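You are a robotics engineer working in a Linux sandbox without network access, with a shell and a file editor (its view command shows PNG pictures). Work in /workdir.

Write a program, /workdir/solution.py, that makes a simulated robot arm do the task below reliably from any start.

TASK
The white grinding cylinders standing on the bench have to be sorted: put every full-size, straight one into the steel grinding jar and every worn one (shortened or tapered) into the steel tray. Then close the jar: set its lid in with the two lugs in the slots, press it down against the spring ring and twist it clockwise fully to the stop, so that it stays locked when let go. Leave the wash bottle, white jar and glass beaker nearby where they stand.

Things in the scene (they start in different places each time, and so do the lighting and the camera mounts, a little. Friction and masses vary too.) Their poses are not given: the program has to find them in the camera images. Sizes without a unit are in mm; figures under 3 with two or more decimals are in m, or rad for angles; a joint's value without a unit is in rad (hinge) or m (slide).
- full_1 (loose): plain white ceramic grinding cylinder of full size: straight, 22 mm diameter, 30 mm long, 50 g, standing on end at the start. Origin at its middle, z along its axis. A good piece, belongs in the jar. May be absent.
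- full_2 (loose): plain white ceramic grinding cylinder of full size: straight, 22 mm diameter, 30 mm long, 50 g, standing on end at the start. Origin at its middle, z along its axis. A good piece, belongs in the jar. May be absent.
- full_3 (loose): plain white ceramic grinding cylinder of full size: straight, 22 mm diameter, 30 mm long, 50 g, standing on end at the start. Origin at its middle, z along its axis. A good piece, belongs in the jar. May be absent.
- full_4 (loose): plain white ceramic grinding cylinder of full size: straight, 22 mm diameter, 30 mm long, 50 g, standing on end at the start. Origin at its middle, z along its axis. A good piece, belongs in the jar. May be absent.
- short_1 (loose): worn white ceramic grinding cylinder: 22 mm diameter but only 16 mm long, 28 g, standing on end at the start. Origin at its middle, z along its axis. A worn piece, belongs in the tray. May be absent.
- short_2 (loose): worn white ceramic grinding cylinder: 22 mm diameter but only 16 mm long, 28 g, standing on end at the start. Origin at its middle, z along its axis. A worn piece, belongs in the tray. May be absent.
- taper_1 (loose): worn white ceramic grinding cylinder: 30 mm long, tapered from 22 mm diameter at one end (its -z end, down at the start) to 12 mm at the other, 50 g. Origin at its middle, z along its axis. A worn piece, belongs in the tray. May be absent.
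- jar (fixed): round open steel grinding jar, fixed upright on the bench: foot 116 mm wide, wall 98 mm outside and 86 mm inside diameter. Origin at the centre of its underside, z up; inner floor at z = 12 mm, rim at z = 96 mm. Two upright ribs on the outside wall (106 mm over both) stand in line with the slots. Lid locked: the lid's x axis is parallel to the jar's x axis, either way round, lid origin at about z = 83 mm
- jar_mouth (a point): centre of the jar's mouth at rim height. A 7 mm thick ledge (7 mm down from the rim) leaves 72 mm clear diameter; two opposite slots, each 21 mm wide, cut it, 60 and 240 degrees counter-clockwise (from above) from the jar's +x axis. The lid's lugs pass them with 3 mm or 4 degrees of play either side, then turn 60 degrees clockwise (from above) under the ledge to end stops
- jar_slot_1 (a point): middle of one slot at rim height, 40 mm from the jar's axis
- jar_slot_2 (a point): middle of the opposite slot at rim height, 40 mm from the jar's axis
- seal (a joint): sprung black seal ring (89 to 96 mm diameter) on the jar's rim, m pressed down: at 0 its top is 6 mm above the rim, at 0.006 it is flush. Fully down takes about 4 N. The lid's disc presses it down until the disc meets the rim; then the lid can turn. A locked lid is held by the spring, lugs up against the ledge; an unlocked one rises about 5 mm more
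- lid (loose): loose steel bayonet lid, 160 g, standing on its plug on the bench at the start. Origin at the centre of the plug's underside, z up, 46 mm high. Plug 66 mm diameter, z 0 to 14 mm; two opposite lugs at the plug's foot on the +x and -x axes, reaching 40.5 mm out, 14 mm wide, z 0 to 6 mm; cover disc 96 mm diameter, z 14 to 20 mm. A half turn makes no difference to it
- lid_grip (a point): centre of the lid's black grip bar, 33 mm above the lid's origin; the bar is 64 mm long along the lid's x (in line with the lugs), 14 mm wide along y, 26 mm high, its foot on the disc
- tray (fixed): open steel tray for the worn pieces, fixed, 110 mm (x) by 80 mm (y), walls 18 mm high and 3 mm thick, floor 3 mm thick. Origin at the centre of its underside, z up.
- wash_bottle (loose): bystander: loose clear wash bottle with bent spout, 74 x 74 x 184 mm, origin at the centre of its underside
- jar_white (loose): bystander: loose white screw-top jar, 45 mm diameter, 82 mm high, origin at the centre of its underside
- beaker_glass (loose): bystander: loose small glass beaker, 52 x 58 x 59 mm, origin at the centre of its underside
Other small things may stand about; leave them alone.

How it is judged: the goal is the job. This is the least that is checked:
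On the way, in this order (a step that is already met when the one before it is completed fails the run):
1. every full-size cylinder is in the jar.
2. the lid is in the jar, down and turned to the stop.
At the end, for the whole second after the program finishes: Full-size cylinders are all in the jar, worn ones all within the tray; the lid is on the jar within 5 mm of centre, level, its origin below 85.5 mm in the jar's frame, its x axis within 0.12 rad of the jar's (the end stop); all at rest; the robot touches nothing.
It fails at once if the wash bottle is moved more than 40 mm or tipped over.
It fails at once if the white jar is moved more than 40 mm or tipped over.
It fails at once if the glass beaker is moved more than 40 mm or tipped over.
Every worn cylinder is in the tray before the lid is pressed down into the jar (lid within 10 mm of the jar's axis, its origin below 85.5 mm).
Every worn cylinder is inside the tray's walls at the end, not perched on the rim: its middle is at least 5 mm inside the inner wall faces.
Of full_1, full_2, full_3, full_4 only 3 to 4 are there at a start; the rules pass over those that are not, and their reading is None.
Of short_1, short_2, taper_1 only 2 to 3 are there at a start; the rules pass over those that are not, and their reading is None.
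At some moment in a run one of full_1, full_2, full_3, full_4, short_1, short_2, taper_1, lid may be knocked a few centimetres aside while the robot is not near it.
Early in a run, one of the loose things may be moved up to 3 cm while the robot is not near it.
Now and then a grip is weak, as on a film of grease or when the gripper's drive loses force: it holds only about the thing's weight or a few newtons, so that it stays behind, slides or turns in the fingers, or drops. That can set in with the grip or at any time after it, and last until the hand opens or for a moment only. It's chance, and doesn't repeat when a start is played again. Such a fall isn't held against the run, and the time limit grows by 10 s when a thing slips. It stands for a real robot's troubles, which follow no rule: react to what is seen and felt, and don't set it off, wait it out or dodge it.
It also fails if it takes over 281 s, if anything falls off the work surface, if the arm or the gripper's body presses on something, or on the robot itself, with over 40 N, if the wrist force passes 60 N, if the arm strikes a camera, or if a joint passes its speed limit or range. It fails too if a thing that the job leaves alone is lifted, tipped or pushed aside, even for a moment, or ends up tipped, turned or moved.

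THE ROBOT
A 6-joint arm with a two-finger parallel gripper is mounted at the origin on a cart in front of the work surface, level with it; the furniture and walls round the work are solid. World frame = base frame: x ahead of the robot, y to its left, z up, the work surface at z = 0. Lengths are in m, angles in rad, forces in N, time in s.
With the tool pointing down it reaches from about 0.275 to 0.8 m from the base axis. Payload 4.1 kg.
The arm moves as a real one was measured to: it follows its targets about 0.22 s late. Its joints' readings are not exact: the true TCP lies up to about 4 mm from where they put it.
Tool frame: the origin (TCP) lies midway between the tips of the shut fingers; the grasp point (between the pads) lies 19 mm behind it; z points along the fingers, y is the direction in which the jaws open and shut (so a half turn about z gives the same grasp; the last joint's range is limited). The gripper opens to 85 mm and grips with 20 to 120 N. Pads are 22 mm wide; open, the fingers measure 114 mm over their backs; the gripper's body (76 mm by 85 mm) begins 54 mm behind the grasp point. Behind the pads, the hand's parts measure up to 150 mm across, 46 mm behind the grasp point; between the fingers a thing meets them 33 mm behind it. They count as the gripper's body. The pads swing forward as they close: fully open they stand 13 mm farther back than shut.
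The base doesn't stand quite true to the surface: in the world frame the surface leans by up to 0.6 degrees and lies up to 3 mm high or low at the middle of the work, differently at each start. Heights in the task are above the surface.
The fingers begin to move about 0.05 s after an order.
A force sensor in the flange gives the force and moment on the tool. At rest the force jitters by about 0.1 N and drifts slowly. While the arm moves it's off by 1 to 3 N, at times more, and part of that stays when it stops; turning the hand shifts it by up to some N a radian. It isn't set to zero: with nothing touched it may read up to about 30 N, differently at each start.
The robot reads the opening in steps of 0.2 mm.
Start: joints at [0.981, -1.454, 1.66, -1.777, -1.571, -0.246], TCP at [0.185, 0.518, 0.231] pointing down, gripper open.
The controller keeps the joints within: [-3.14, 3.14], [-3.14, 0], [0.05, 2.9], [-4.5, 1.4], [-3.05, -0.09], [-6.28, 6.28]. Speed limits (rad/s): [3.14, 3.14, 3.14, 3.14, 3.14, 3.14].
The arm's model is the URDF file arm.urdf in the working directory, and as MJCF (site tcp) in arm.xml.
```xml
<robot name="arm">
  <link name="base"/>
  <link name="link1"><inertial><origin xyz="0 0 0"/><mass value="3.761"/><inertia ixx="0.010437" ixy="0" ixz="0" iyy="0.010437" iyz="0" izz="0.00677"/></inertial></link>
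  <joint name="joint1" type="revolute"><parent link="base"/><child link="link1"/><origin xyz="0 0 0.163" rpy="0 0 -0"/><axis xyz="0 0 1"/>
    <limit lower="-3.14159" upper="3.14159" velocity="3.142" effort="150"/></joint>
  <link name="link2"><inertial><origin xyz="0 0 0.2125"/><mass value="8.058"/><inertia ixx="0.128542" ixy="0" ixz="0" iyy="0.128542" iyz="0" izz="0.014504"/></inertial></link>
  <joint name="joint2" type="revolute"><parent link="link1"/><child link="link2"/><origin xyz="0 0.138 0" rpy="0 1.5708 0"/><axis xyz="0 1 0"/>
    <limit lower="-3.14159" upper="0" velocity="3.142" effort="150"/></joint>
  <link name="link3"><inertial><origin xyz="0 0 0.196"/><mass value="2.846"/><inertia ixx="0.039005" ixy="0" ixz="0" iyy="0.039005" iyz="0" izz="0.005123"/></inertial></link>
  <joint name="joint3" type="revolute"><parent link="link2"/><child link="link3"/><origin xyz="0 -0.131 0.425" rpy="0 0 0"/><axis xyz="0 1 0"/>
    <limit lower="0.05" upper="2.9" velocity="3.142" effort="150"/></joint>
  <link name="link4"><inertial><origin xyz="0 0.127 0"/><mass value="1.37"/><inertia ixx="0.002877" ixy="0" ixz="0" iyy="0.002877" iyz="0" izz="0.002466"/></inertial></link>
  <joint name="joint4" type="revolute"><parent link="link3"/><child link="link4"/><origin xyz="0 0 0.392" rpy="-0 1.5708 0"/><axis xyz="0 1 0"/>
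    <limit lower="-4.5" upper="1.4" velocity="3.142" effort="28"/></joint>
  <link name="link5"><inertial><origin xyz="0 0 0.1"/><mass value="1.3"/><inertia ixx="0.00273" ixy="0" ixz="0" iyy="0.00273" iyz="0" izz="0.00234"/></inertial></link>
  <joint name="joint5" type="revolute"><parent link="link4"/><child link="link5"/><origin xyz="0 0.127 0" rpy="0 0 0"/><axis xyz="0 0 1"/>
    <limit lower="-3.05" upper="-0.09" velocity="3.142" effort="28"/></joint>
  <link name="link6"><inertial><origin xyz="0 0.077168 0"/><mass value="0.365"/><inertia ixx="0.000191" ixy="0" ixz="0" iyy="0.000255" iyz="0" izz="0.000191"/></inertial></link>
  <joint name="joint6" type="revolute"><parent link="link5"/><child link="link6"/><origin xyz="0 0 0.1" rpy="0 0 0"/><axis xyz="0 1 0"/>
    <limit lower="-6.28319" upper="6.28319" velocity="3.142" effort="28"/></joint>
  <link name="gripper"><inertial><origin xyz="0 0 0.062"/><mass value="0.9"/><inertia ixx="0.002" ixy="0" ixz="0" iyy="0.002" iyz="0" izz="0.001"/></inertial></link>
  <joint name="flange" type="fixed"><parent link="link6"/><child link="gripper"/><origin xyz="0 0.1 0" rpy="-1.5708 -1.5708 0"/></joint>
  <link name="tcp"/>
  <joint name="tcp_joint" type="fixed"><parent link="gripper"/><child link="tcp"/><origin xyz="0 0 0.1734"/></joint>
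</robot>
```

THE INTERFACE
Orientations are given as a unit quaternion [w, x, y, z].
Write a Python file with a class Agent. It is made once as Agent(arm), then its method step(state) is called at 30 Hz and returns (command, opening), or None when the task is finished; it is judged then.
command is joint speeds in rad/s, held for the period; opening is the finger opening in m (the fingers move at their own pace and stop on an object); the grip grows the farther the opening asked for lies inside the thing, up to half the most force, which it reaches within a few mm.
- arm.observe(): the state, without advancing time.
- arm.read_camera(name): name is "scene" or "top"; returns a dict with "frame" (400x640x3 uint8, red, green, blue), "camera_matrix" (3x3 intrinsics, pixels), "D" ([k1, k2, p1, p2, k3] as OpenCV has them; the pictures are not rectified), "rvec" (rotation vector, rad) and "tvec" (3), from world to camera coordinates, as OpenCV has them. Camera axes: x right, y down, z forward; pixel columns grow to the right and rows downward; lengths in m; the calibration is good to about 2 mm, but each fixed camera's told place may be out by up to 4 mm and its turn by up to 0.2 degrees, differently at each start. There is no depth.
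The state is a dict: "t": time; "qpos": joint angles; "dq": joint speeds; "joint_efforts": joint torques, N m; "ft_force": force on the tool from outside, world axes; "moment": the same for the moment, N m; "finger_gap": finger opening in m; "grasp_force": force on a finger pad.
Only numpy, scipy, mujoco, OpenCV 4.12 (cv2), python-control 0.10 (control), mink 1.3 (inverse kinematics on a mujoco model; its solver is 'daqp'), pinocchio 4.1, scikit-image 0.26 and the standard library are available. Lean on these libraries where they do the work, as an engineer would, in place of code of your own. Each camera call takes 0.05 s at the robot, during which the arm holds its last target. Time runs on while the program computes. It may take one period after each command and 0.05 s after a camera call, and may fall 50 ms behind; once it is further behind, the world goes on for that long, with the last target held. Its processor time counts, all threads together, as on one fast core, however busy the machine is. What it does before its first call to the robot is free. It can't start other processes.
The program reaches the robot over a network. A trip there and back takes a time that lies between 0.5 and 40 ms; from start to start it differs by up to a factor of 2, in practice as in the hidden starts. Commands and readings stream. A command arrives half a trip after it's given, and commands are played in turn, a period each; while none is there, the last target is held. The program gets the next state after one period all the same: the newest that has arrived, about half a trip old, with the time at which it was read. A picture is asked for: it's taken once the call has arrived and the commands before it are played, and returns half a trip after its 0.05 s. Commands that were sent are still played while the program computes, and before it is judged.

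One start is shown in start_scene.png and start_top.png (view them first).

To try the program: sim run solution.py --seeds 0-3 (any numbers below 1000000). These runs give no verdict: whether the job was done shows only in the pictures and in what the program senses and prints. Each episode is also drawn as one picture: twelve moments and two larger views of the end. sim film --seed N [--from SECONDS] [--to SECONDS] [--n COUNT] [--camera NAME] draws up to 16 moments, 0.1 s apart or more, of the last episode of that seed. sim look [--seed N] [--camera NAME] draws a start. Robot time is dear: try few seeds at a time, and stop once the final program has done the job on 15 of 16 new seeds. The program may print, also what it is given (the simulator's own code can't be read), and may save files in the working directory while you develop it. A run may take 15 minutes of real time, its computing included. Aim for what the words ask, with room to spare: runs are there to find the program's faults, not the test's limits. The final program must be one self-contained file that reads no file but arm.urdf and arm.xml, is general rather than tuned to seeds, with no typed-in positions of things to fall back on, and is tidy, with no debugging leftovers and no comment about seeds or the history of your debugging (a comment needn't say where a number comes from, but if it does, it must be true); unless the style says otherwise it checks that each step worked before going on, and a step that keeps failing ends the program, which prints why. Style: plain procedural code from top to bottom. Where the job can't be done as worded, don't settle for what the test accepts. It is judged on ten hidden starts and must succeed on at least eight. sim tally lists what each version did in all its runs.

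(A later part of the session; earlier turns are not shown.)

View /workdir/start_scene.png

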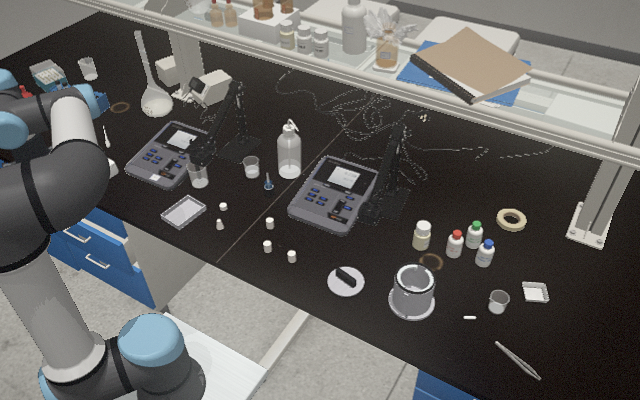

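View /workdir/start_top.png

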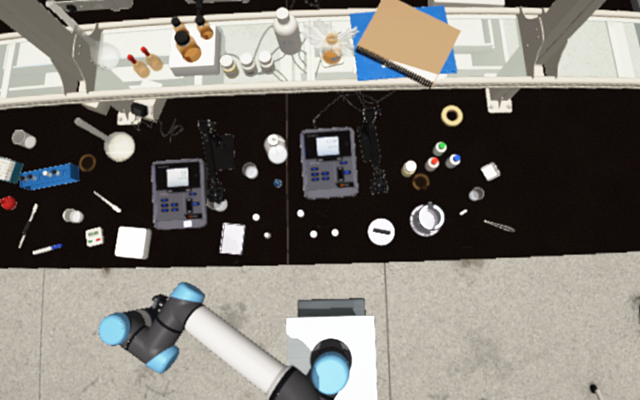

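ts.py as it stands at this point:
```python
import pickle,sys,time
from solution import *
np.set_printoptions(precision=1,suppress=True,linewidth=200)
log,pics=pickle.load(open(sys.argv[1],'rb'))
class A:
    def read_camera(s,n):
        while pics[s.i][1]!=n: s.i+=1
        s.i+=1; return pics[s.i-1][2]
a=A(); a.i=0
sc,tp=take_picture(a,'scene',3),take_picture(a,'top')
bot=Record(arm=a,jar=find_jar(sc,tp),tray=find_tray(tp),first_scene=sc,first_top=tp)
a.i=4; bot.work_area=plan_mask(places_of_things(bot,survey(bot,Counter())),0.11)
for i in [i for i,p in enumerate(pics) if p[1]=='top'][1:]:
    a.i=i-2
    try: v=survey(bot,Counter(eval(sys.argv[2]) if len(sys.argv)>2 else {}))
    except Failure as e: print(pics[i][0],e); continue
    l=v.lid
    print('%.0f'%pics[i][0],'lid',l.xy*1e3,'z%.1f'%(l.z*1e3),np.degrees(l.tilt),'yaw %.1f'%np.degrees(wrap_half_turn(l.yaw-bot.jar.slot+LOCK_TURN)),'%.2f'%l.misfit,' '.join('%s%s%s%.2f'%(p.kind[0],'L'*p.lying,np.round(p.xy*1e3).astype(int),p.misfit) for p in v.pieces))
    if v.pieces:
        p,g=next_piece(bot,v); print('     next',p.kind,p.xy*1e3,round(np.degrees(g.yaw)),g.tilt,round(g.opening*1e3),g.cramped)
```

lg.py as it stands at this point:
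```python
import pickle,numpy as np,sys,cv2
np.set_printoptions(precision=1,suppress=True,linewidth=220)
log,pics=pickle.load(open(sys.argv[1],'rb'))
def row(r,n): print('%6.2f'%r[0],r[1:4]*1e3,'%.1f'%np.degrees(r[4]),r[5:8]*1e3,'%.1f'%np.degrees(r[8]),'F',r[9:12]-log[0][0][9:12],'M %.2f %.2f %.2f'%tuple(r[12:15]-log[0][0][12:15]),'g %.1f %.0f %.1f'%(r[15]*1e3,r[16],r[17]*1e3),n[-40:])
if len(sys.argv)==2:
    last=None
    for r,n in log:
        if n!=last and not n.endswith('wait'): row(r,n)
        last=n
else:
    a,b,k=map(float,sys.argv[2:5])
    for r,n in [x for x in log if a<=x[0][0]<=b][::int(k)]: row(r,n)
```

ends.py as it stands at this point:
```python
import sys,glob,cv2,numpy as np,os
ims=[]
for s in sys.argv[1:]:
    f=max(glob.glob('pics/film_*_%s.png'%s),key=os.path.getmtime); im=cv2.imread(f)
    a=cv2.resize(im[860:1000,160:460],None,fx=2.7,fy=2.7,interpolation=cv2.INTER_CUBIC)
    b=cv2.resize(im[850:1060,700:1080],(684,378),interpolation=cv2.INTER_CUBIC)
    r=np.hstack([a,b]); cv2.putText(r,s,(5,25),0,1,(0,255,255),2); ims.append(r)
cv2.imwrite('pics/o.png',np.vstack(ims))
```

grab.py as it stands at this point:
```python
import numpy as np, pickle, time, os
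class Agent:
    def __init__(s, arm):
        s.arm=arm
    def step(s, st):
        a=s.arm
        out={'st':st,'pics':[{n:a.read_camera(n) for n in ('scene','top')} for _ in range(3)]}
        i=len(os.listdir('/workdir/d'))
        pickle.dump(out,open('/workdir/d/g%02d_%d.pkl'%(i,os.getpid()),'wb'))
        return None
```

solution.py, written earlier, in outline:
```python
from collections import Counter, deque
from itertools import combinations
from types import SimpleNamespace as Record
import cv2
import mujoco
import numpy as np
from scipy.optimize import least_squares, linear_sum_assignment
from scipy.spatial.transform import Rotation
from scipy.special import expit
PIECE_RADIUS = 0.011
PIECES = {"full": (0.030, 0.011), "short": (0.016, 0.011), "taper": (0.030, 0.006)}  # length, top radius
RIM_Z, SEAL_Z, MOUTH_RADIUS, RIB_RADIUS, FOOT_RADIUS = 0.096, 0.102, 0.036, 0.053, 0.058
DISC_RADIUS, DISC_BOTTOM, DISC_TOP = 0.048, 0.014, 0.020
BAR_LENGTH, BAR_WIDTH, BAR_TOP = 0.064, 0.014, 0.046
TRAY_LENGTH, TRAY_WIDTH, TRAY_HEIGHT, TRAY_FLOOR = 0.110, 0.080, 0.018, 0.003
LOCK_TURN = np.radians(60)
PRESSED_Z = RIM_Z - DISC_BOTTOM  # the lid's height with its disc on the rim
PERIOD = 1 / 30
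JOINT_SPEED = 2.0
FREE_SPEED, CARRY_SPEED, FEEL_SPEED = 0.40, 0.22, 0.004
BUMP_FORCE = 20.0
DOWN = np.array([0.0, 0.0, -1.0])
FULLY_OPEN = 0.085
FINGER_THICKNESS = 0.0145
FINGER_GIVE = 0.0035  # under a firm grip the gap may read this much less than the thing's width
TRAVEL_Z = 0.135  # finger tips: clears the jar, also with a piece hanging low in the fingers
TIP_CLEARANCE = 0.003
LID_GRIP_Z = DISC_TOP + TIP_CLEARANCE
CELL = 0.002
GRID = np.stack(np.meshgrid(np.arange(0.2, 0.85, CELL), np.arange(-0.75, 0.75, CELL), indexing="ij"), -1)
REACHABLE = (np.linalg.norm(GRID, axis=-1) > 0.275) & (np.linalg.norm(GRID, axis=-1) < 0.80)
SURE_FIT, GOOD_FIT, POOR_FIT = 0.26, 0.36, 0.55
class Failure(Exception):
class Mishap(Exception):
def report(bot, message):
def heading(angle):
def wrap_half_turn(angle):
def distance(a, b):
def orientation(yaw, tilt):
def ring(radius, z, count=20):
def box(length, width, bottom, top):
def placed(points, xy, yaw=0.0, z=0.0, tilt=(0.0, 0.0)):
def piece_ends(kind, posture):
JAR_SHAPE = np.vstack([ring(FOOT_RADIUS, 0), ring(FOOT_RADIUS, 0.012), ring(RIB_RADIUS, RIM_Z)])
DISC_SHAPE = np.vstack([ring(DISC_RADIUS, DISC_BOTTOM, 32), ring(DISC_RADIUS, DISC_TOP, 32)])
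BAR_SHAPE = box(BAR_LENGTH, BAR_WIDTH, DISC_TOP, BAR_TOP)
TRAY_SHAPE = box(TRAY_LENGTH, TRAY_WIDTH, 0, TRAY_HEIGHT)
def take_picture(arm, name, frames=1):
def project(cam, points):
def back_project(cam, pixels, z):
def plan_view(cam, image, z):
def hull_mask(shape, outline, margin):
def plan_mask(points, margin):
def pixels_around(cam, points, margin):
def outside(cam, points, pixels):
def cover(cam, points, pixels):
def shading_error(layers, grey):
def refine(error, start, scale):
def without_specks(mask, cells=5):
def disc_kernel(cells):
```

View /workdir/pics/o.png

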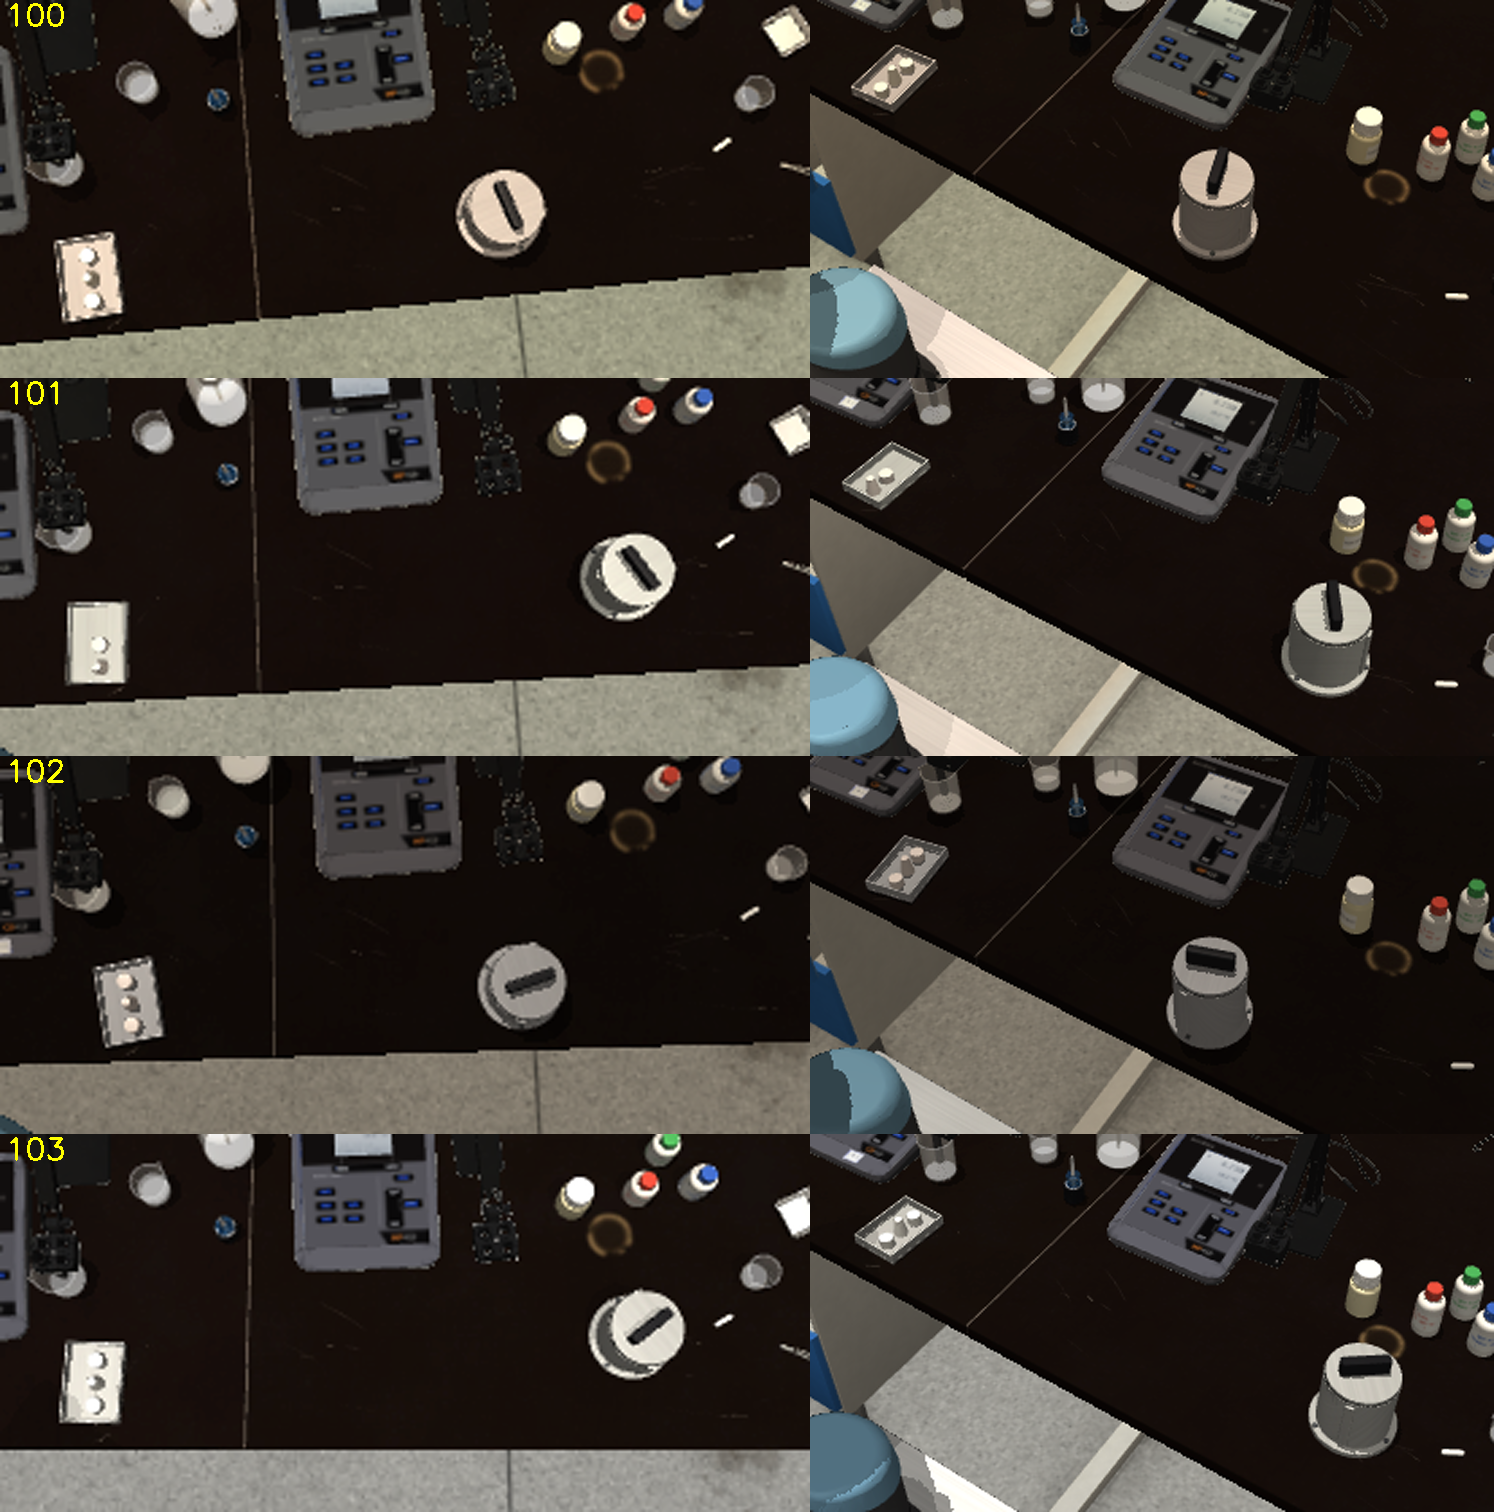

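```bash
cd /workdir; python3 ts.py logs/j455_197.pkl | head -4; cat > hv.py <<'E'
import pickle,cv2,numpy as np
log,pics=pickle.load(open('logs/j455_197.pkl','rb'))
sel=[p for p in pics if p[1]=='scene' and 15<p[0]<55]
print([round(p[0],1) for p in sel])
sel=[pics[0]]+sel[1:2]+sel[-3:-1]
ims=[cv2.resize(p[2]['frame'][140:300,170:400,::-1],None,fx=3.3,fy=3.3,interpolation=cv2.INTER_CUBIC) for p in sel]
cv2.imwrite('pics/o.png',np.vstack([np.hstack(ims[:2]),np.hstack(ims[2:])]))
E
python3 hv.py; python3 lg.py logs/j455_197.pkl 26.5 27.5 5
```

View /workdir/pics/o.png

```text
0 lid [ 481.  -379.1] z0.0 [0. 0.] yaw 65.0 0.18 s[453 224]0.15 s[462  51]0.17 f[462 -21]0.15 f[464 140]0.16 t[535  96]0.14 f[534 179]0.16
     next short [461.6  50.6] 0 [0. 0.] 46 False
31 lid [ 481.  -379.1] z0.0 [0. 0.] yaw 65.0 0.18 s[453 224]0.15 f[462 -21]0.15 f[464 140]0.16 s[505  42]0.17 t[535  96]0.14 f[534 179]0.16
     next short [504.6  42. ] 18 [-0.  0.] 46 False
[19.9, 27.2, 30.7, 30.7, 36.5, 43.5, 50.4]
 26.50 [524.9  22.7 135. ] 2.3 [508.9 -28.3 135.1] 11.8 F [0.7 1.1 0.5] M 0.03 0.37 -0.63 g 0.0 0 0.0 touch_bench/reach_over/move
 26.67 [528.7  33.7 135. ] 0.2 [520.2   6.6 135.1] 5.3 F [ 1.3  1.5 -0.3] M 0.12 0.38 -0.71 g 0.0 0 0.0 touch_bench/reach_over/move
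 26.83 [529.1  35.  135. ] 0.0 [526.3  25.8 135.1] 1.8 F [0.6 1.3 0.3] M 0.08 0.41 -0.75 g 0.0 0 0.0 touch_bench/reach_over/settle/wait
 27.00 [529.1  35.  135. ] 0.0 [528.4  32.8 135. ] 0.4 F [ 0.6  1.3 -0.4] M 0.05 0.42 -0.76 g 0.0 0 0.0 touch_bench/reach_over/settle/wait
 27.17 [529.1  35.  135. ] 0.0 [529.   34.5 135. ] 0.1 F [1.  1.2 0.3] M 0.03 0.46 -0.75 g 0.0 0 0.0 touch_bench/reach_over/settle
 27.39 [529.1  35.  145.6] 0.0 [529.1  34.9 135.1] 0.0 F [ 0.9  0.9 -0.3] M 0.04 0.45 -0.75 g 0.0 0 0.0 recover/park/rise/move
```

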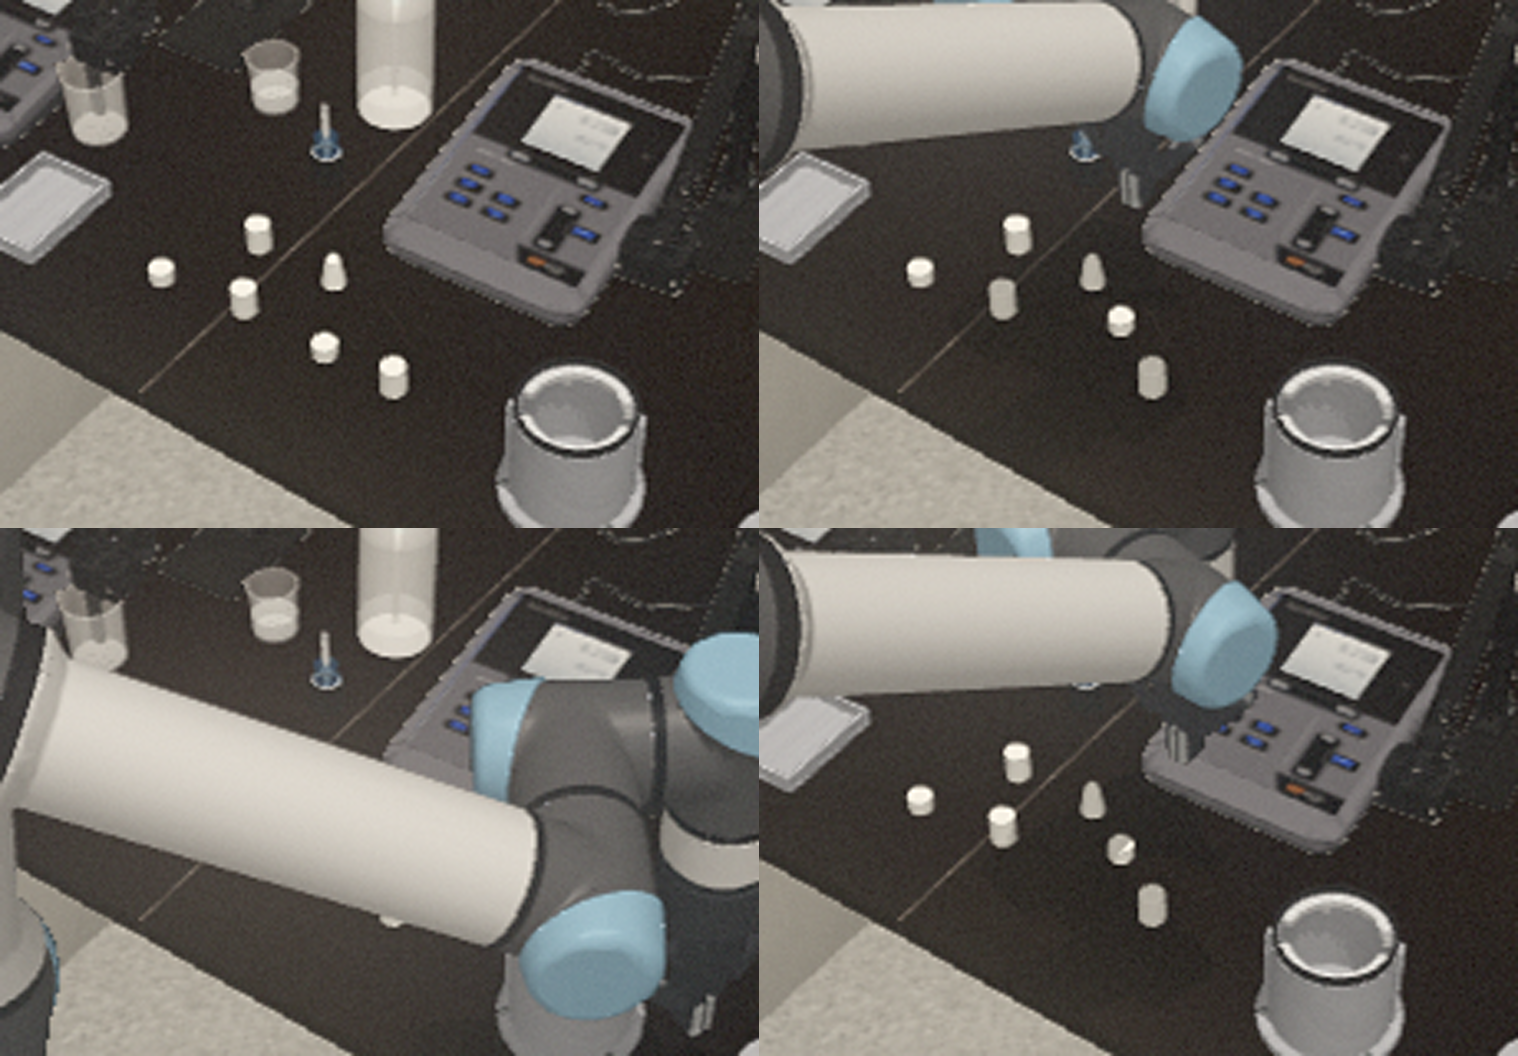

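```bash
cd /workdir; sim run solution.py --seeds 104-107 | grep -v drawn; sim run solution.py --seeds 108-111 | grep -v drawn; python3 ends.py 104 105 106 107; cp pics/o.png pics/e1.png; python3 ends.py 108 109 110 111
```

View /workdir/pics/e1.png

View /workdir/pics/o.png

```text
seed 104: ran (158.17 s, 2.39 s of it while the program computed)
  peaks (forces smoothed over 0.04 s; joint_speed as a share of its limit): {'wrist_N': 13.73, 'joint_speed': 0.63}
  printed:
    0 s: found {'full': 3, 'short': 2}
    89 s: something has moved since the last look
    99 s: bad grip (21.7 mm, 4 N)
    120 s: bench clear: placed {'short': 2, 'full': 3}, fell into their container {}
    157 s: lid locked: stop felt, seen 1.4 mm off centre and 0.04 rad off the jar's x axis
seed 105: ran (174.7 s, 1.56 s of it while the program computed)
  peaks (forces smoothed over 0.04 s; joint_speed as a share of its limit): {'wrist_N': 13.49, 'joint_speed': 0.63}
  printed:
    0 s: found {'full': 4, 'taper': 1, 'short': 1}
    42 s: bad grip (19.6 mm, 6 N)
    53 s: bad grip (19.4 mm, 8 N)
    136 s: bench clear: placed {'taper': 1, 'short': 1, 'full': 4}, fell into their container {}
    173 s: lid locked: stop felt, seen 0.1 mm off centre and 0.01 rad off the jar's x axis
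seed 106: ran (185.53 s, 1.32 s of it while the program computed)
  peaks (forces smoothed over 0.04 s; joint_speed as a share of its limit): {'wrist_N': 10.62, 'joint_speed': 0.58}
  printed:
    0 s: found {'short': 2, 'full': 4, 'taper': 1}
    45 s: bad grip (21.9 mm, 1 N)
    147 s: bench clear: placed {'short': 2, 'taper': 1, 'full': 4}, fell into their container {}
    184 s: lid locked: stop felt, seen 1.5 mm off centre and 0.00 rad off the jar's x axis
seed 107: ran (160.92 s, 0.71 s of it while the program computed)
  peaks (forces smoothed over 0.04 s; joint_speed as a share of its limit): {'wrist_N': 11.6, 'joint_speed': 0.63}
  printed:
    0 s: found {'short': 2, 'full': 3, 'taper': 1}
    103 s: something has moved since the last look
    123 s: bench clear: placed {'short': 2, 'taper': 1, 'full': 3}, fell into their container {}
    159 s: lid locked: stop felt, seen 0.9 mm off centre and 0.06 rad off the jar's x axis
4 run
seed 108: ran (145.15 s, 0.68 s of it while the program computed)
  peaks (forces smoothed over 0.04 s; joint_speed as a share of its limit): {'wrist_N': 12.04, 'joint_speed': 0.62}
  printed:
    0 s: found {'full': 3, 'short': 1, 'taper': 1}
    87 s: something has moved since the last look
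    107 s: bench clear: placed {'short': 1, 'taper': 1, 'full': 3}, fell into their container {}
    144 s: lid locked: stop felt, seen 0.7 mm off centre and 0.02 rad off the jar's x axis
seed 109: ran (2.02 s, 0.33 s of it while the program computed)
  peaks (forces smoothed over 0.04 s; joint_speed as a share of its limit): {'wrist_N': 0.02, 'joint_speed': 0.0}
  printed:
    0 s: giving up: the lid is not in sight, or does not lie bar up
seed 110: ran (208.46 s, 1.58 s of it while the program computed)
  peaks (forces smoothed over 0.04 s; joint_speed as a share of its limit): {'wrist_N': 12.2, 'joint_speed': 0.58}
  printed:
    0 s: found {'taper': 1, 'full': 4, 'short': 2}
    57 s: something has moved since the last look
    132 s: bad grip (21.5 mm, 9 N)
    146 s: the full piece slipped from the fingers
    170 s: bench clear: placed {'taper': 1, 'short': 2, 'full': 4}, fell into their container {}
    207 s: lid locked: stop felt, seen 0.8 mm off centre and 0.01 rad off the jar's x axis
seed 111: ran (199.87 s, 3.15 s of it while the program computed)
  peaks (forces smoothed over 0.04 s; joint_speed as a share of its limit): {'wrist_N': 13.47, 'joint_speed': 0.63}
  printed:
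    0 s: found {'short': 2, 'full': 4}
    26 s: something has moved since the last look
    86 s: bad grip (21.7 mm, 4 N)
    97 s: bad grip (21.7 mm, 4 N)
    117 s: bad grip (21.7 mm, 4 N)
    161 s: bench clear: placed {'short': 2, 'full': 4}, fell into their container {}
    198 s: lid locked: stop felt, seen 1.9 mm off centre and 0.07 rad off the jar's x axis
4 run
Traceback (most recent call last):
  File "/workdir/ends.py", line 4, in <module>
    f=max(glob.glob('pics/film_*_%s.png'%s),key=os.path.getmtime); im=cv2.imread(f)
ValueError: max() iterable argument is empty
```

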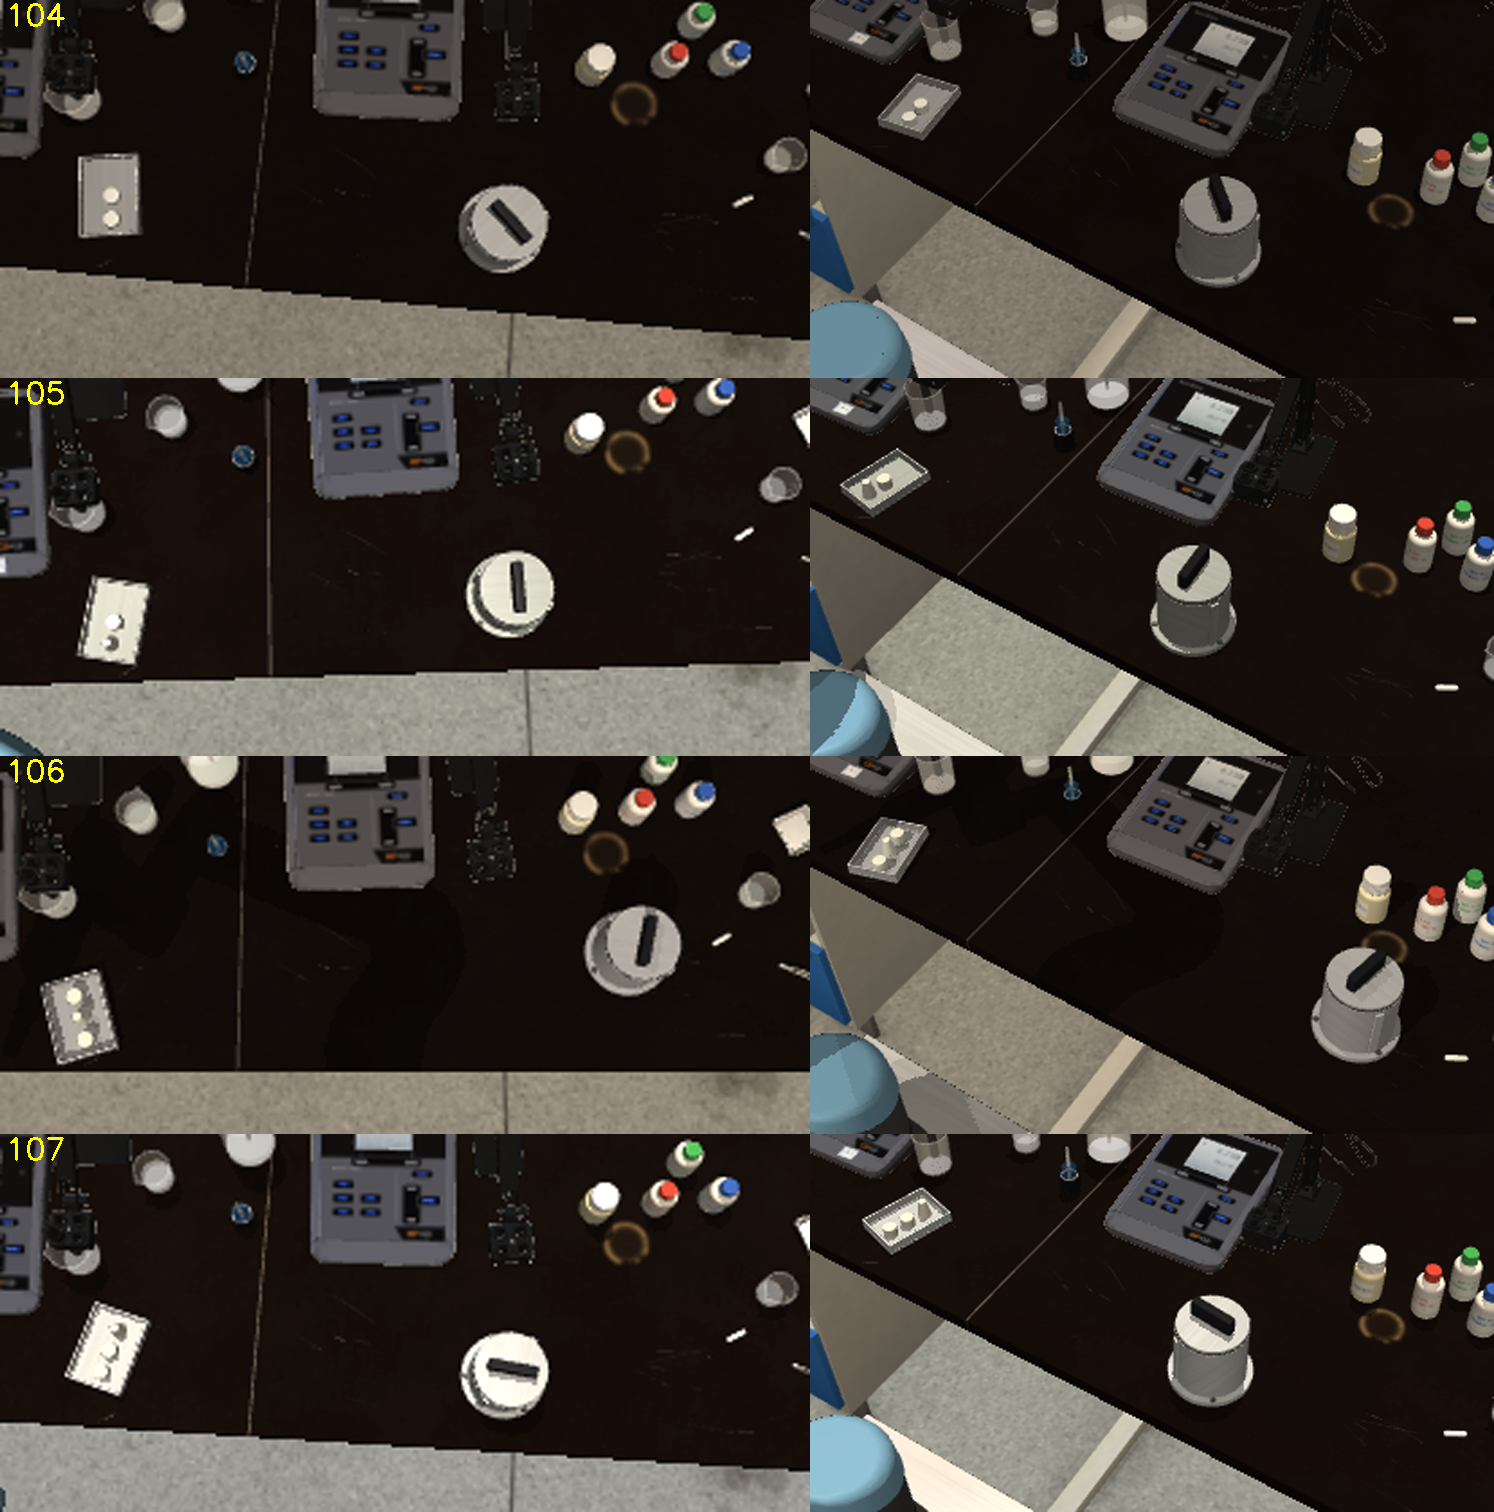

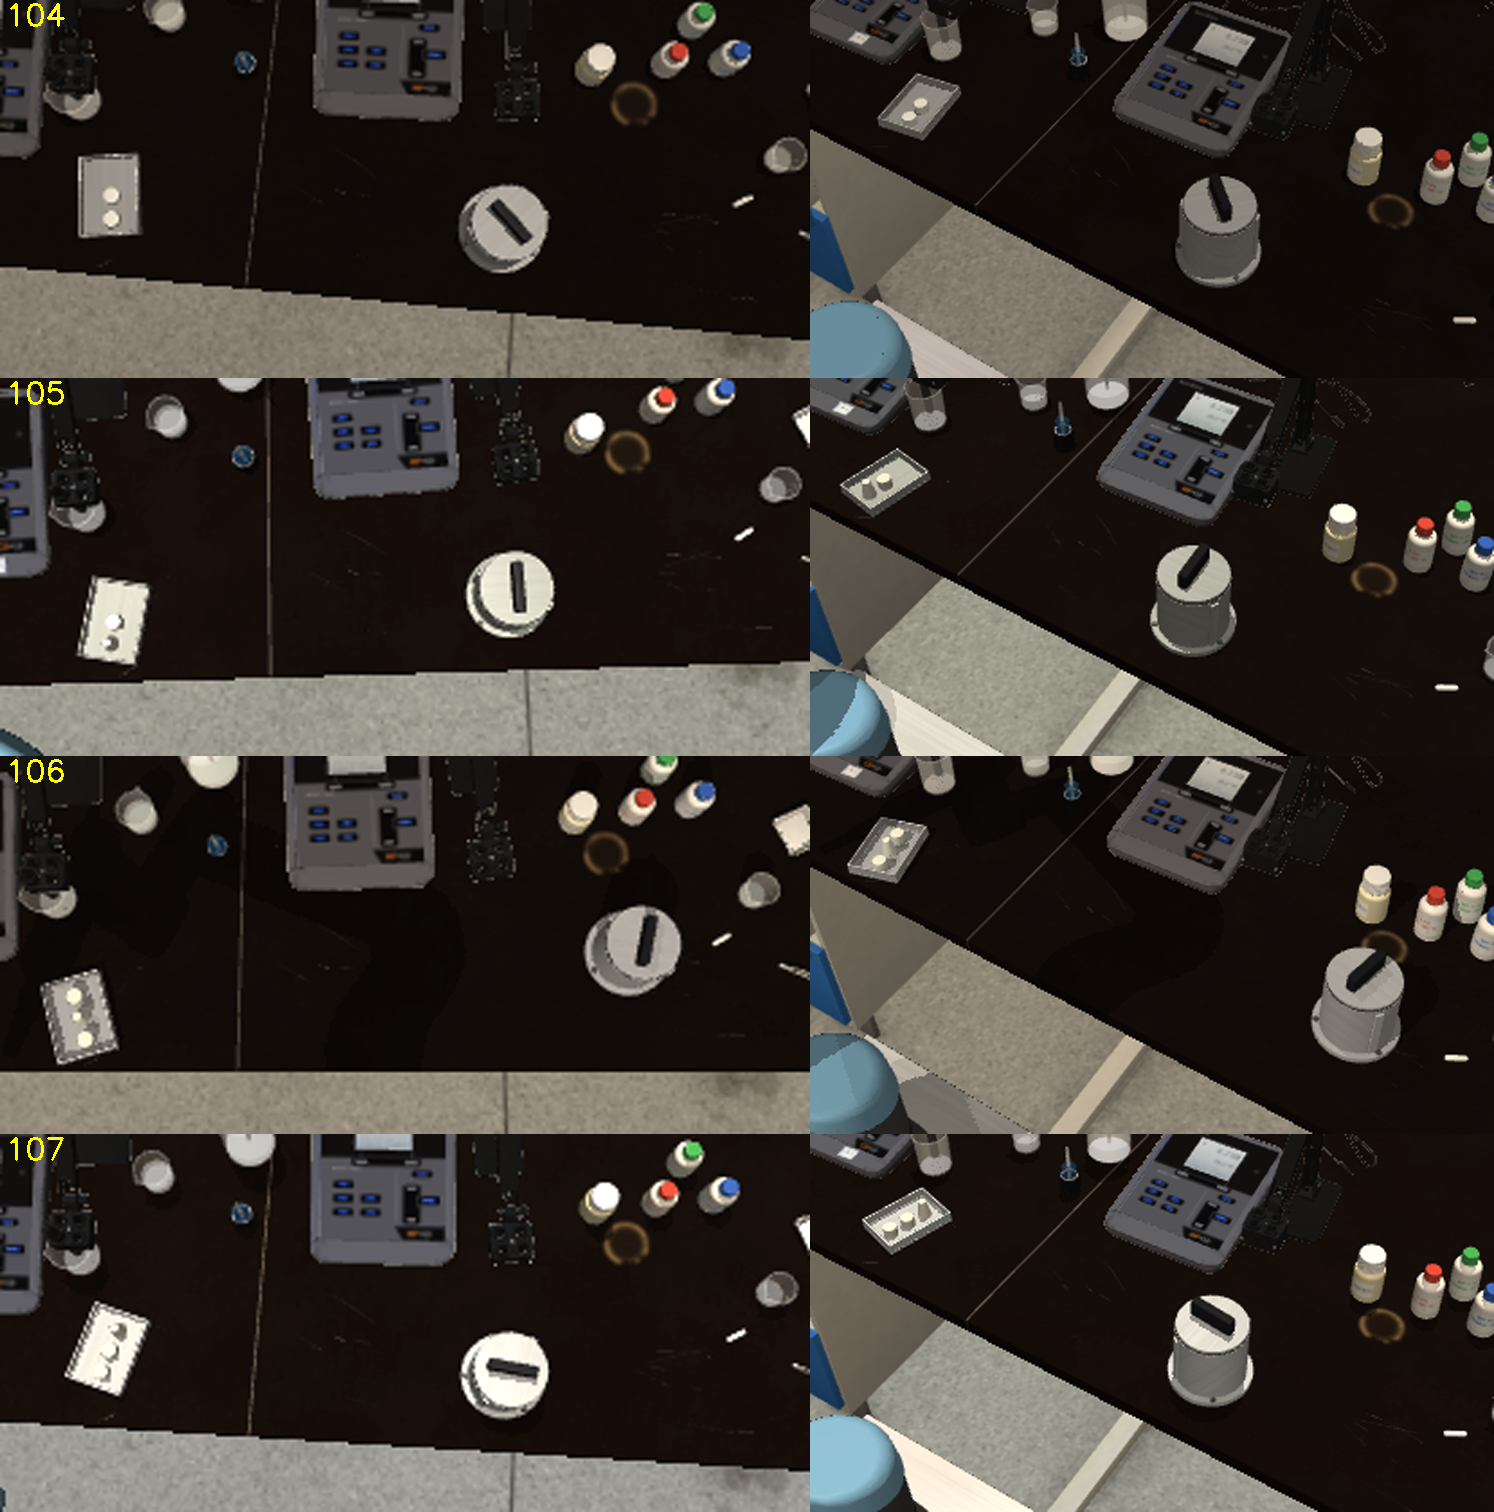

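```bash
cd /workdir; mkdir -p d_old; mv d/* d_old/; sim run grab.py --seeds 109 | head -1; sed -i 's/g%02d_%d/g%02d_%d/' grab.py; sim run grab.py --seeds 200-247 | grep -c ran; ls d | wc -l; cat > tv2.py <<'E'
import pickle,glob,time,sys
from solution import *
import solution as S
np.set_printoptions(precision=1,suppress=True,linewidth=200)
class A:
    def __init__(s,p): s.p=p; s.i=0
    def read_camera(s,n): s.i+=1; return s.p[s.i%len(s.p)][n]
for f in sorted(glob.glob('d/g*.pkl'))+sorted(glob.glob('d_old/g*.pkl')):
    a=A(pickle.load(open(f,'rb'))['pics'])
    sc,tp=take_picture(a,'scene',3),take_picture(a,'top')
    try:
        js=match_rings(plan_view(sc, sc.grey, RIM_Z), [0, MOUTH_RADIUS, 0.044, 0.049], [0.5, 1, 0], REACHABLE)[1]
        bot=Record(arm=a,jar=find_jar(sc,tp),tray=find_tray(tp))
        v=survey(bot,Counter())
        c=find_candidates(v.scene,v.top,[bot.jar.shape,bot.tray.shape,v.lid.shape],bot.jar.scene_shift,9)
        rej=[round(x[0].misfit,2) for x in c if x[0].misfit>=GOOD_FIT]
        lead=min(next(y.misfit for y in x if y.kind!=x[0].kind)-x[0].misfit for x in c if x[0].misfit<GOOD_FIT)
        sl=np.degrees(wrap_half_turn(fit_mouth(tp,bot.jar.xy,[bot.jar.slot])[2]-bot.jar.slot))
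        k=Counter(p.kind for p in v.pieces); ok=3<=k['full']<=4 and 2<=k['short']+k['taper']<=3 and k['taper']<2 and k['short']<3
        print(f[:9],'jar %.2f'%js,bot.jar.xy*1e3,bot.jar.scene_shift[:2]*1e3,'dslot %.1f'%sl,'lid',v.lid.flat,'%.2f'%v.lid.misfit,''.join(sorted(p.kind[0]+'L'*p.lying for p in v.pieces)),'OK' if ok else 'BAD','%.2f lead %.2f'%(max(p.misfit for p in v.pieces),lead),'rej',min(rej,default=None),len(free_spots(bot,v)))
    except Failure as e: print(f,'FAIL',e)
E
OMP_NUM_THREADS=1 python3 tv2.py; python3 - <<'E'
import pickle,glob,cv2,numpy as np
p=pickle.load(open(sorted(glob.glob('d/g00*'))[0],'rb'))['pics'][0]
cv2.imwrite('pics/o.png',cv2.resize(np.hstack([p['scene']['frame'][170:335,140:460],p['top']['frame'][140:305,200:470]])[...,::-1],None,fx=3,fy=3,interpolation=cv2.INTER_CUBIC))
E
```

View /workdir/pics/o.png

```text
seed 109: ran (1.62 s)
48
49
d/g00_2330.pkl FAIL the lid is not in sight, or does not lie bar up
d/g01_234 jar 0.74 [ 435.1 -194.8] [-7.8 -0.9] dslot 0.1 lid True 0.18 fffst OK 0.20 lead 0.15 rej None 3
d/g02_235 jar 0.76 [ 454.1 -188.7] [-2.4 -5.8] dslot -1.3 lid True 0.29 ffffsst OK 0.21 lead 0.16 rej 0.49 3
d/g03_234 jar 0.76 [ 447.1 -190.8] [ 9.1 -5.7] dslot 0.3 lid True 0.21 fffsst OK 0.17 lead 0.13 rej None 3
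d/g04_234 jar 0.75 [ 439.4 -191.5] [5.4 5.1] dslot -0.4 lid True 0.20 ffffsst OK 0.20 lead 0.15 rej None 3
d/g05_237 jar 0.75 [ 443.4 -186.8] [-3.7  0.5] dslot 0.1 lid True 0.23 ffffsst OK 0.22 lead 0.12 rej None 3
d/g06_238 jar 0.69 [ 451.4 -199.1] [1.1 1.6] dslot -2.6 lid True 0.27 fffsst OK 0.20 lead 0.12 rej None 3
d/g07_239 jar 0.77 [ 448.1 -195.3] [-4.3 -2.1] dslot -0.3 lid True 0.28 fffsst OK 0.19 lead 0.15 rej None 3
d/g08_239 jar 0.77 [ 428.2 -194.4] [ 9.2 -1.1] dslot 0.4 lid True 0.27 fffsst OK 0.19 lead 0.15 rej None 3
d/g09_241 jar 0.77 [ 452.9 -187.8] [ 4.9 -0.4] dslot -0.7 lid True 0.18 fffsst OK 0.20 lead 0.14 rej None 3
d/g10_242 jar 0.77 [ 462.5 -370. ] [2.7 6. ] dslot -1.4 lid True 0.22 fffsst OK 0.16 lead 0.17 rej None 3
d/g11_244 jar 0.77 [ 468.2 -380.6] [-3.9 -2.5] dslot 0.7 lid True 0.21 ffffst OK 0.20 lead 0.18 rej 0.72 3
d/g12_245 jar 0.79 [ 475.1 -362.2] [-0.6 -5.5] dslot -1.3 lid True 0.25 fffsst OK 0.20 lead 0.16 rej None 3
d/g13_242 jar 0.77 [ 460.1 -377.5] [ 0.7 11.4] dslot -1.2 lid True 0.27 fffsst OK 0.22 lead 0.15 rej None 3
d/g14_243 jar 0.73 [ 434.9 -196.3] [-3.6 -2.9] dslot 0.5 lid True 0.31 ffffsst OK 0.19 lead 0.09 rej None 3
d/g15_246 jar 0.78 [ 451.4 -200.8] [ 8.5 -2.3] dslot 0.3 lid True 0.27 ffffsst OK 0.20 lead 0.15 rej None 3
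d/g16_246 jar 0.77 [ 452.8 -182.5] [ 4.5 -2.3] dslot 0.5 lid True 0.23 ffffst OK 0.19 lead 0.15 rej None 3
d/g17_246 jar 0.75 [ 421.5 -197.2] [-2.2 -2.6] dslot -0.3 lid True 0.17 ffffst OK 0.19 lead 0.14 rej None 3
d/g18_248 jar 0.78 [ 452.9 -179.7] [-0.6  0.7] dslot 0.3 lid True 0.18 ffffsst OK 0.22 lead 0.14 rej None 3
d/g19_249 jar 0.78 [ 473.  -364.1] [-0.6 -3.8] dslot 0.5 lid True 0.18 ffffsst OK 0.22 lead 0.13 rej None 3
d/g20_249 jar 0.73 [ 452.2 -190.5] [4.5 6.2] dslot 0.4 lid True 0.23 ffffsst OK 0.21 lead 0.14 rej None 3
d/g21_249 jar 0.77 [ 468.  -360.3] [-7.2 -4.4] dslot 0.3 lid True 0.23 ffffsst OK 0.23 lead 0.15 rej None 3
d/g22_251 jar 0.77 [ 433.3 -194.8] [11.8 -4.3] dslot -0.8 lid True 0.17 fffsst OK 0.21 lead 0.15 rej 0.51 3
d/g23_252 jar 0.75 [ 488.4 -372.9] [ -1.7 -10.3] dslot -0.3 lid True 0.32 fffsst OK 0.22 lead 0.11 rej 0.54 3
d/g24_253 jar 0.75 [ 488.6 -365.5] [0.8 0. ] dslot -0.0 lid True 0.14 ffffss OK 0.19 lead 0.14 rej None 3
d/g25_252 jar 0.78 [ 497.7 -383.3] [3.1 1.2] dslot 0.7 lid True 0.17 ffffsst OK 0.19 lead 0.17 rej None 3
d/g26_254 jar 0.76 [ 440.6 -190.5] [ 3.1 -4.7] dslot 0.1 lid True 0.18 fffst OK 0.18 lead 0.16 rej None 3
d/g27_255 jar 0.78 [ 450.  -189.5] [2.2 5. ] dslot 2.2 lid True 0.19 fffsst OK 0.17 lead 0.17 rej None 3
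d/g28_256 jar 0.76 [ 442.8 -194.4] [-3.5 -0.4] dslot -0.3 lid True 0.20 fffsst OK 0.23 lead 0.16 rej None 3
d/g29_256 jar 0.74 [ 486.7 -378.5] [ 0.5 -2.9] dslot 0.8 lid True 0.19 ffffsst OK 0.20 lead 0.16 rej None 3
d/g30_258 jar 0.77 [ 476.1 -357. ] [-1.8 -1.8] dslot -1.5 lid True 0.26 fffst OK 0.22 lead 0.12 rej None 3
d/g31_258 jar 0.76 [ 449.3 -178.1] [ 9.2 -2.9] dslot 1.4 lid True 0.28 fffst OK 0.16 lead 0.12 rej None 3
d/g32_259 jar 0.78 [ 488. -378.] [-1.6  5.7] dslot -0.3 lid True 0.22 fffst OK 0.16 lead 0.13 rej None 3
d/g33_260 jar 0.78 [ 470.8 -376. ] [10.2  3.3] dslot 1.3 lid True 0.29 fffst OK 0.21 lead 0.13 rej None 3
d/g34_261 jar 0.73 [ 464.6 -359.5] [  3.3 -10.9] dslot 0.3 lid True 0.32 fffsst OK 0.18 lead 0.13 rej 0.48 3
d/g35_262 jar 0.76 [ 501.8 -377. ] [-9.8 -0.3] dslot -0.1 lid True 0.17 fffss OK 0.19 lead 0.16 rej None 3
d/g36_261 jar 0.70 [ 448.9 -196.8] [5.3 9.8] dslot -2.3 lid True 0.27 ffffsst OK 0.21 lead 0.10 rej None 3
d/g37_263 jar 0.75 [ 477.9 -371.2] [1.2 1. ] dslot 0.3 lid True 0.28 ffffsst OK 0.25 lead 0.05 rej None 3
d/g38_264 jar 0.76 [ 441.2 -183. ] [-4.2  2.9] dslot 8.3 lid False 0.54 ffffst OK 0.22 lead 0.10 rej None 3
d/g39_265 jar 0.77 [ 422.2 -202.3] [-1.3  1.6] dslot 0.0 lid True 0.24 ffffsst OK 0.23 lead 0.13 rej None 3
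d/g40_264 jar 0.77 [ 433.4 -199.9] [ 4.5 -0.5] dslot 1.3 lid True 0.18 fffss OK 0.18 lead 0.15 rej 0.56 3
d/g41_266 jar 0.80 [ 476.2 -383.4] [2.  2.7] dslot -0.7 lid True 0.20 fffss OK 0.23 lead 0.14 rej None 3
d/g42_267 jar 0.77 [ 467.  -370.2] [-1.6 -6.2] dslot 0.5 lid True 0.19 ffffss OK 0.16 lead 0.16 rej 0.69 3
d/g43_267 jar 0.75 [ 487.  -374.8] [-1.8 -3.8] dslot -0.5 lid True 0.19 fffst OK 0.25 lead 0.13 rej None 3
d/g44_268 jar 0.75 [ 469.6 -372.5] [-1.8 -9.4] dslot -1.0 lid True 0.26 fffst OK 0.18 lead 0.13 rej 0.74 3
d/g45_270 jar 0.75 [ 473.8 -387.4] [-2.9  3.9] dslot 0.2 lid True 0.27 ffffst OK 0.18 lead 0.15 rej None 3
d/g46_270 jar 0.76 [ 481.3 -371.6] [ 3.6 -4.4] dslot -0.2 lid True 0.16 fffst OK 0.20 lead 0.15 rej None 3
d/g47_272 jar 0.75 [ 444.3 -185.1] [ 4.8 -3.3] dslot -0.7 lid True 0.20 fffst OK 0.21 lead 0.15 rej None 3
d/g48_271 jar 0.77 [ 435.  -198.5] [-1.2 -0.4] dslot 0.8 lid True 0.17 fffsst OK 0.21 lead 0.14 rej None 3
d_old/g00 jar 0.78 [ 470.3 -368.4] [ 5.  -4.5] dslot -0.1 lid True 0.18 ffffsst OK 0.22 lead 0.15 rej None 3
d_old/g01 jar 0.78 [ 444.8 -198.4] [-2.9  0.1] dslot -0.8 lid True 0.19 fffst OK 0.20 lead 0.15 rej 0.56 3
d_old/g02 jar 0.78 [ 432.  -197.2] [-6.2  2.6] dslot -0.4 lid True 0.20 ffffsst OK 0.23 lead 0.15 rej None 3
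d_old/g03 jar 0.73 [ 462.8 -376.8] [-2.4  1.4] dslot -0.9 lid True 0.21 fffsst OK 0.20 lead 0.13 rej None 3
d_old/g04 jar 0.75 [ 448.6 -190.7] [4.6 1.6] dslot -1.9 lid True 0.23 ffffss OK 0.23 lead 0.12 rej None 3
d_old/g05 jar 0.73 [ 460.3 -373.3] [ 0.3 -2.7] dslot 0.6 lid True 0.25 ffffsst OK 0.26 lead 0.14 rej None 3
d_old/g06 jar 0.80 [ 441.3 -198.4] [4.  5.3] dslot 0.8 lid True 0.22 ffffsst OK 0.20 lead 0.16 rej 0.79 3
d_old/g07 jar 0.73 [ 474.2 -361.7] [-7.5 -2.8] dslot 0.5 lid True 0.20 fffst OK 0.19 lead 0.09 rej None 3
d_old/g08 jar 0.79 [ 430.8 -180.9] [6.8 1.5] dslot 0.6 lid True 0.27 fffsst OK 0.21 lead 0.14 rej None 3
d_old/g09 jar 0.75 [ 493.8 -360.1] [-3.9  2.7] dslot 1.6 lid True 0.21 ffffsst OK 0.23 lead 0.16 rej None 3
d_old/g10 jar 0.76 [ 454.7 -197.4] [4.5 1.4] dslot -0.5 lid True 0.18 fffsst OK 0.17 lead 0.14 rej 0.44 3
d_old/g11 jar 0.74 [ 417.8 -192.8] [-1.8 -1.7] dslot -0.7 lid True 0.21 ffffst OK 0.19 lead 0.16 rej None 3
d_old/g12 jar 0.75 [ 472.7 -375.5] [ 3.1 -4.7] dslot -0.7 lid True 0.31 ffffsst OK 0.21 lead 0.13 rej None 3
d_old/g13 jar 0.78 [ 465.5 -360.9] [-1.6 -0.1] dslot 1.5 lid True 0.22 ffffsst OK 0.20 lead 0.15 rej None 3
```

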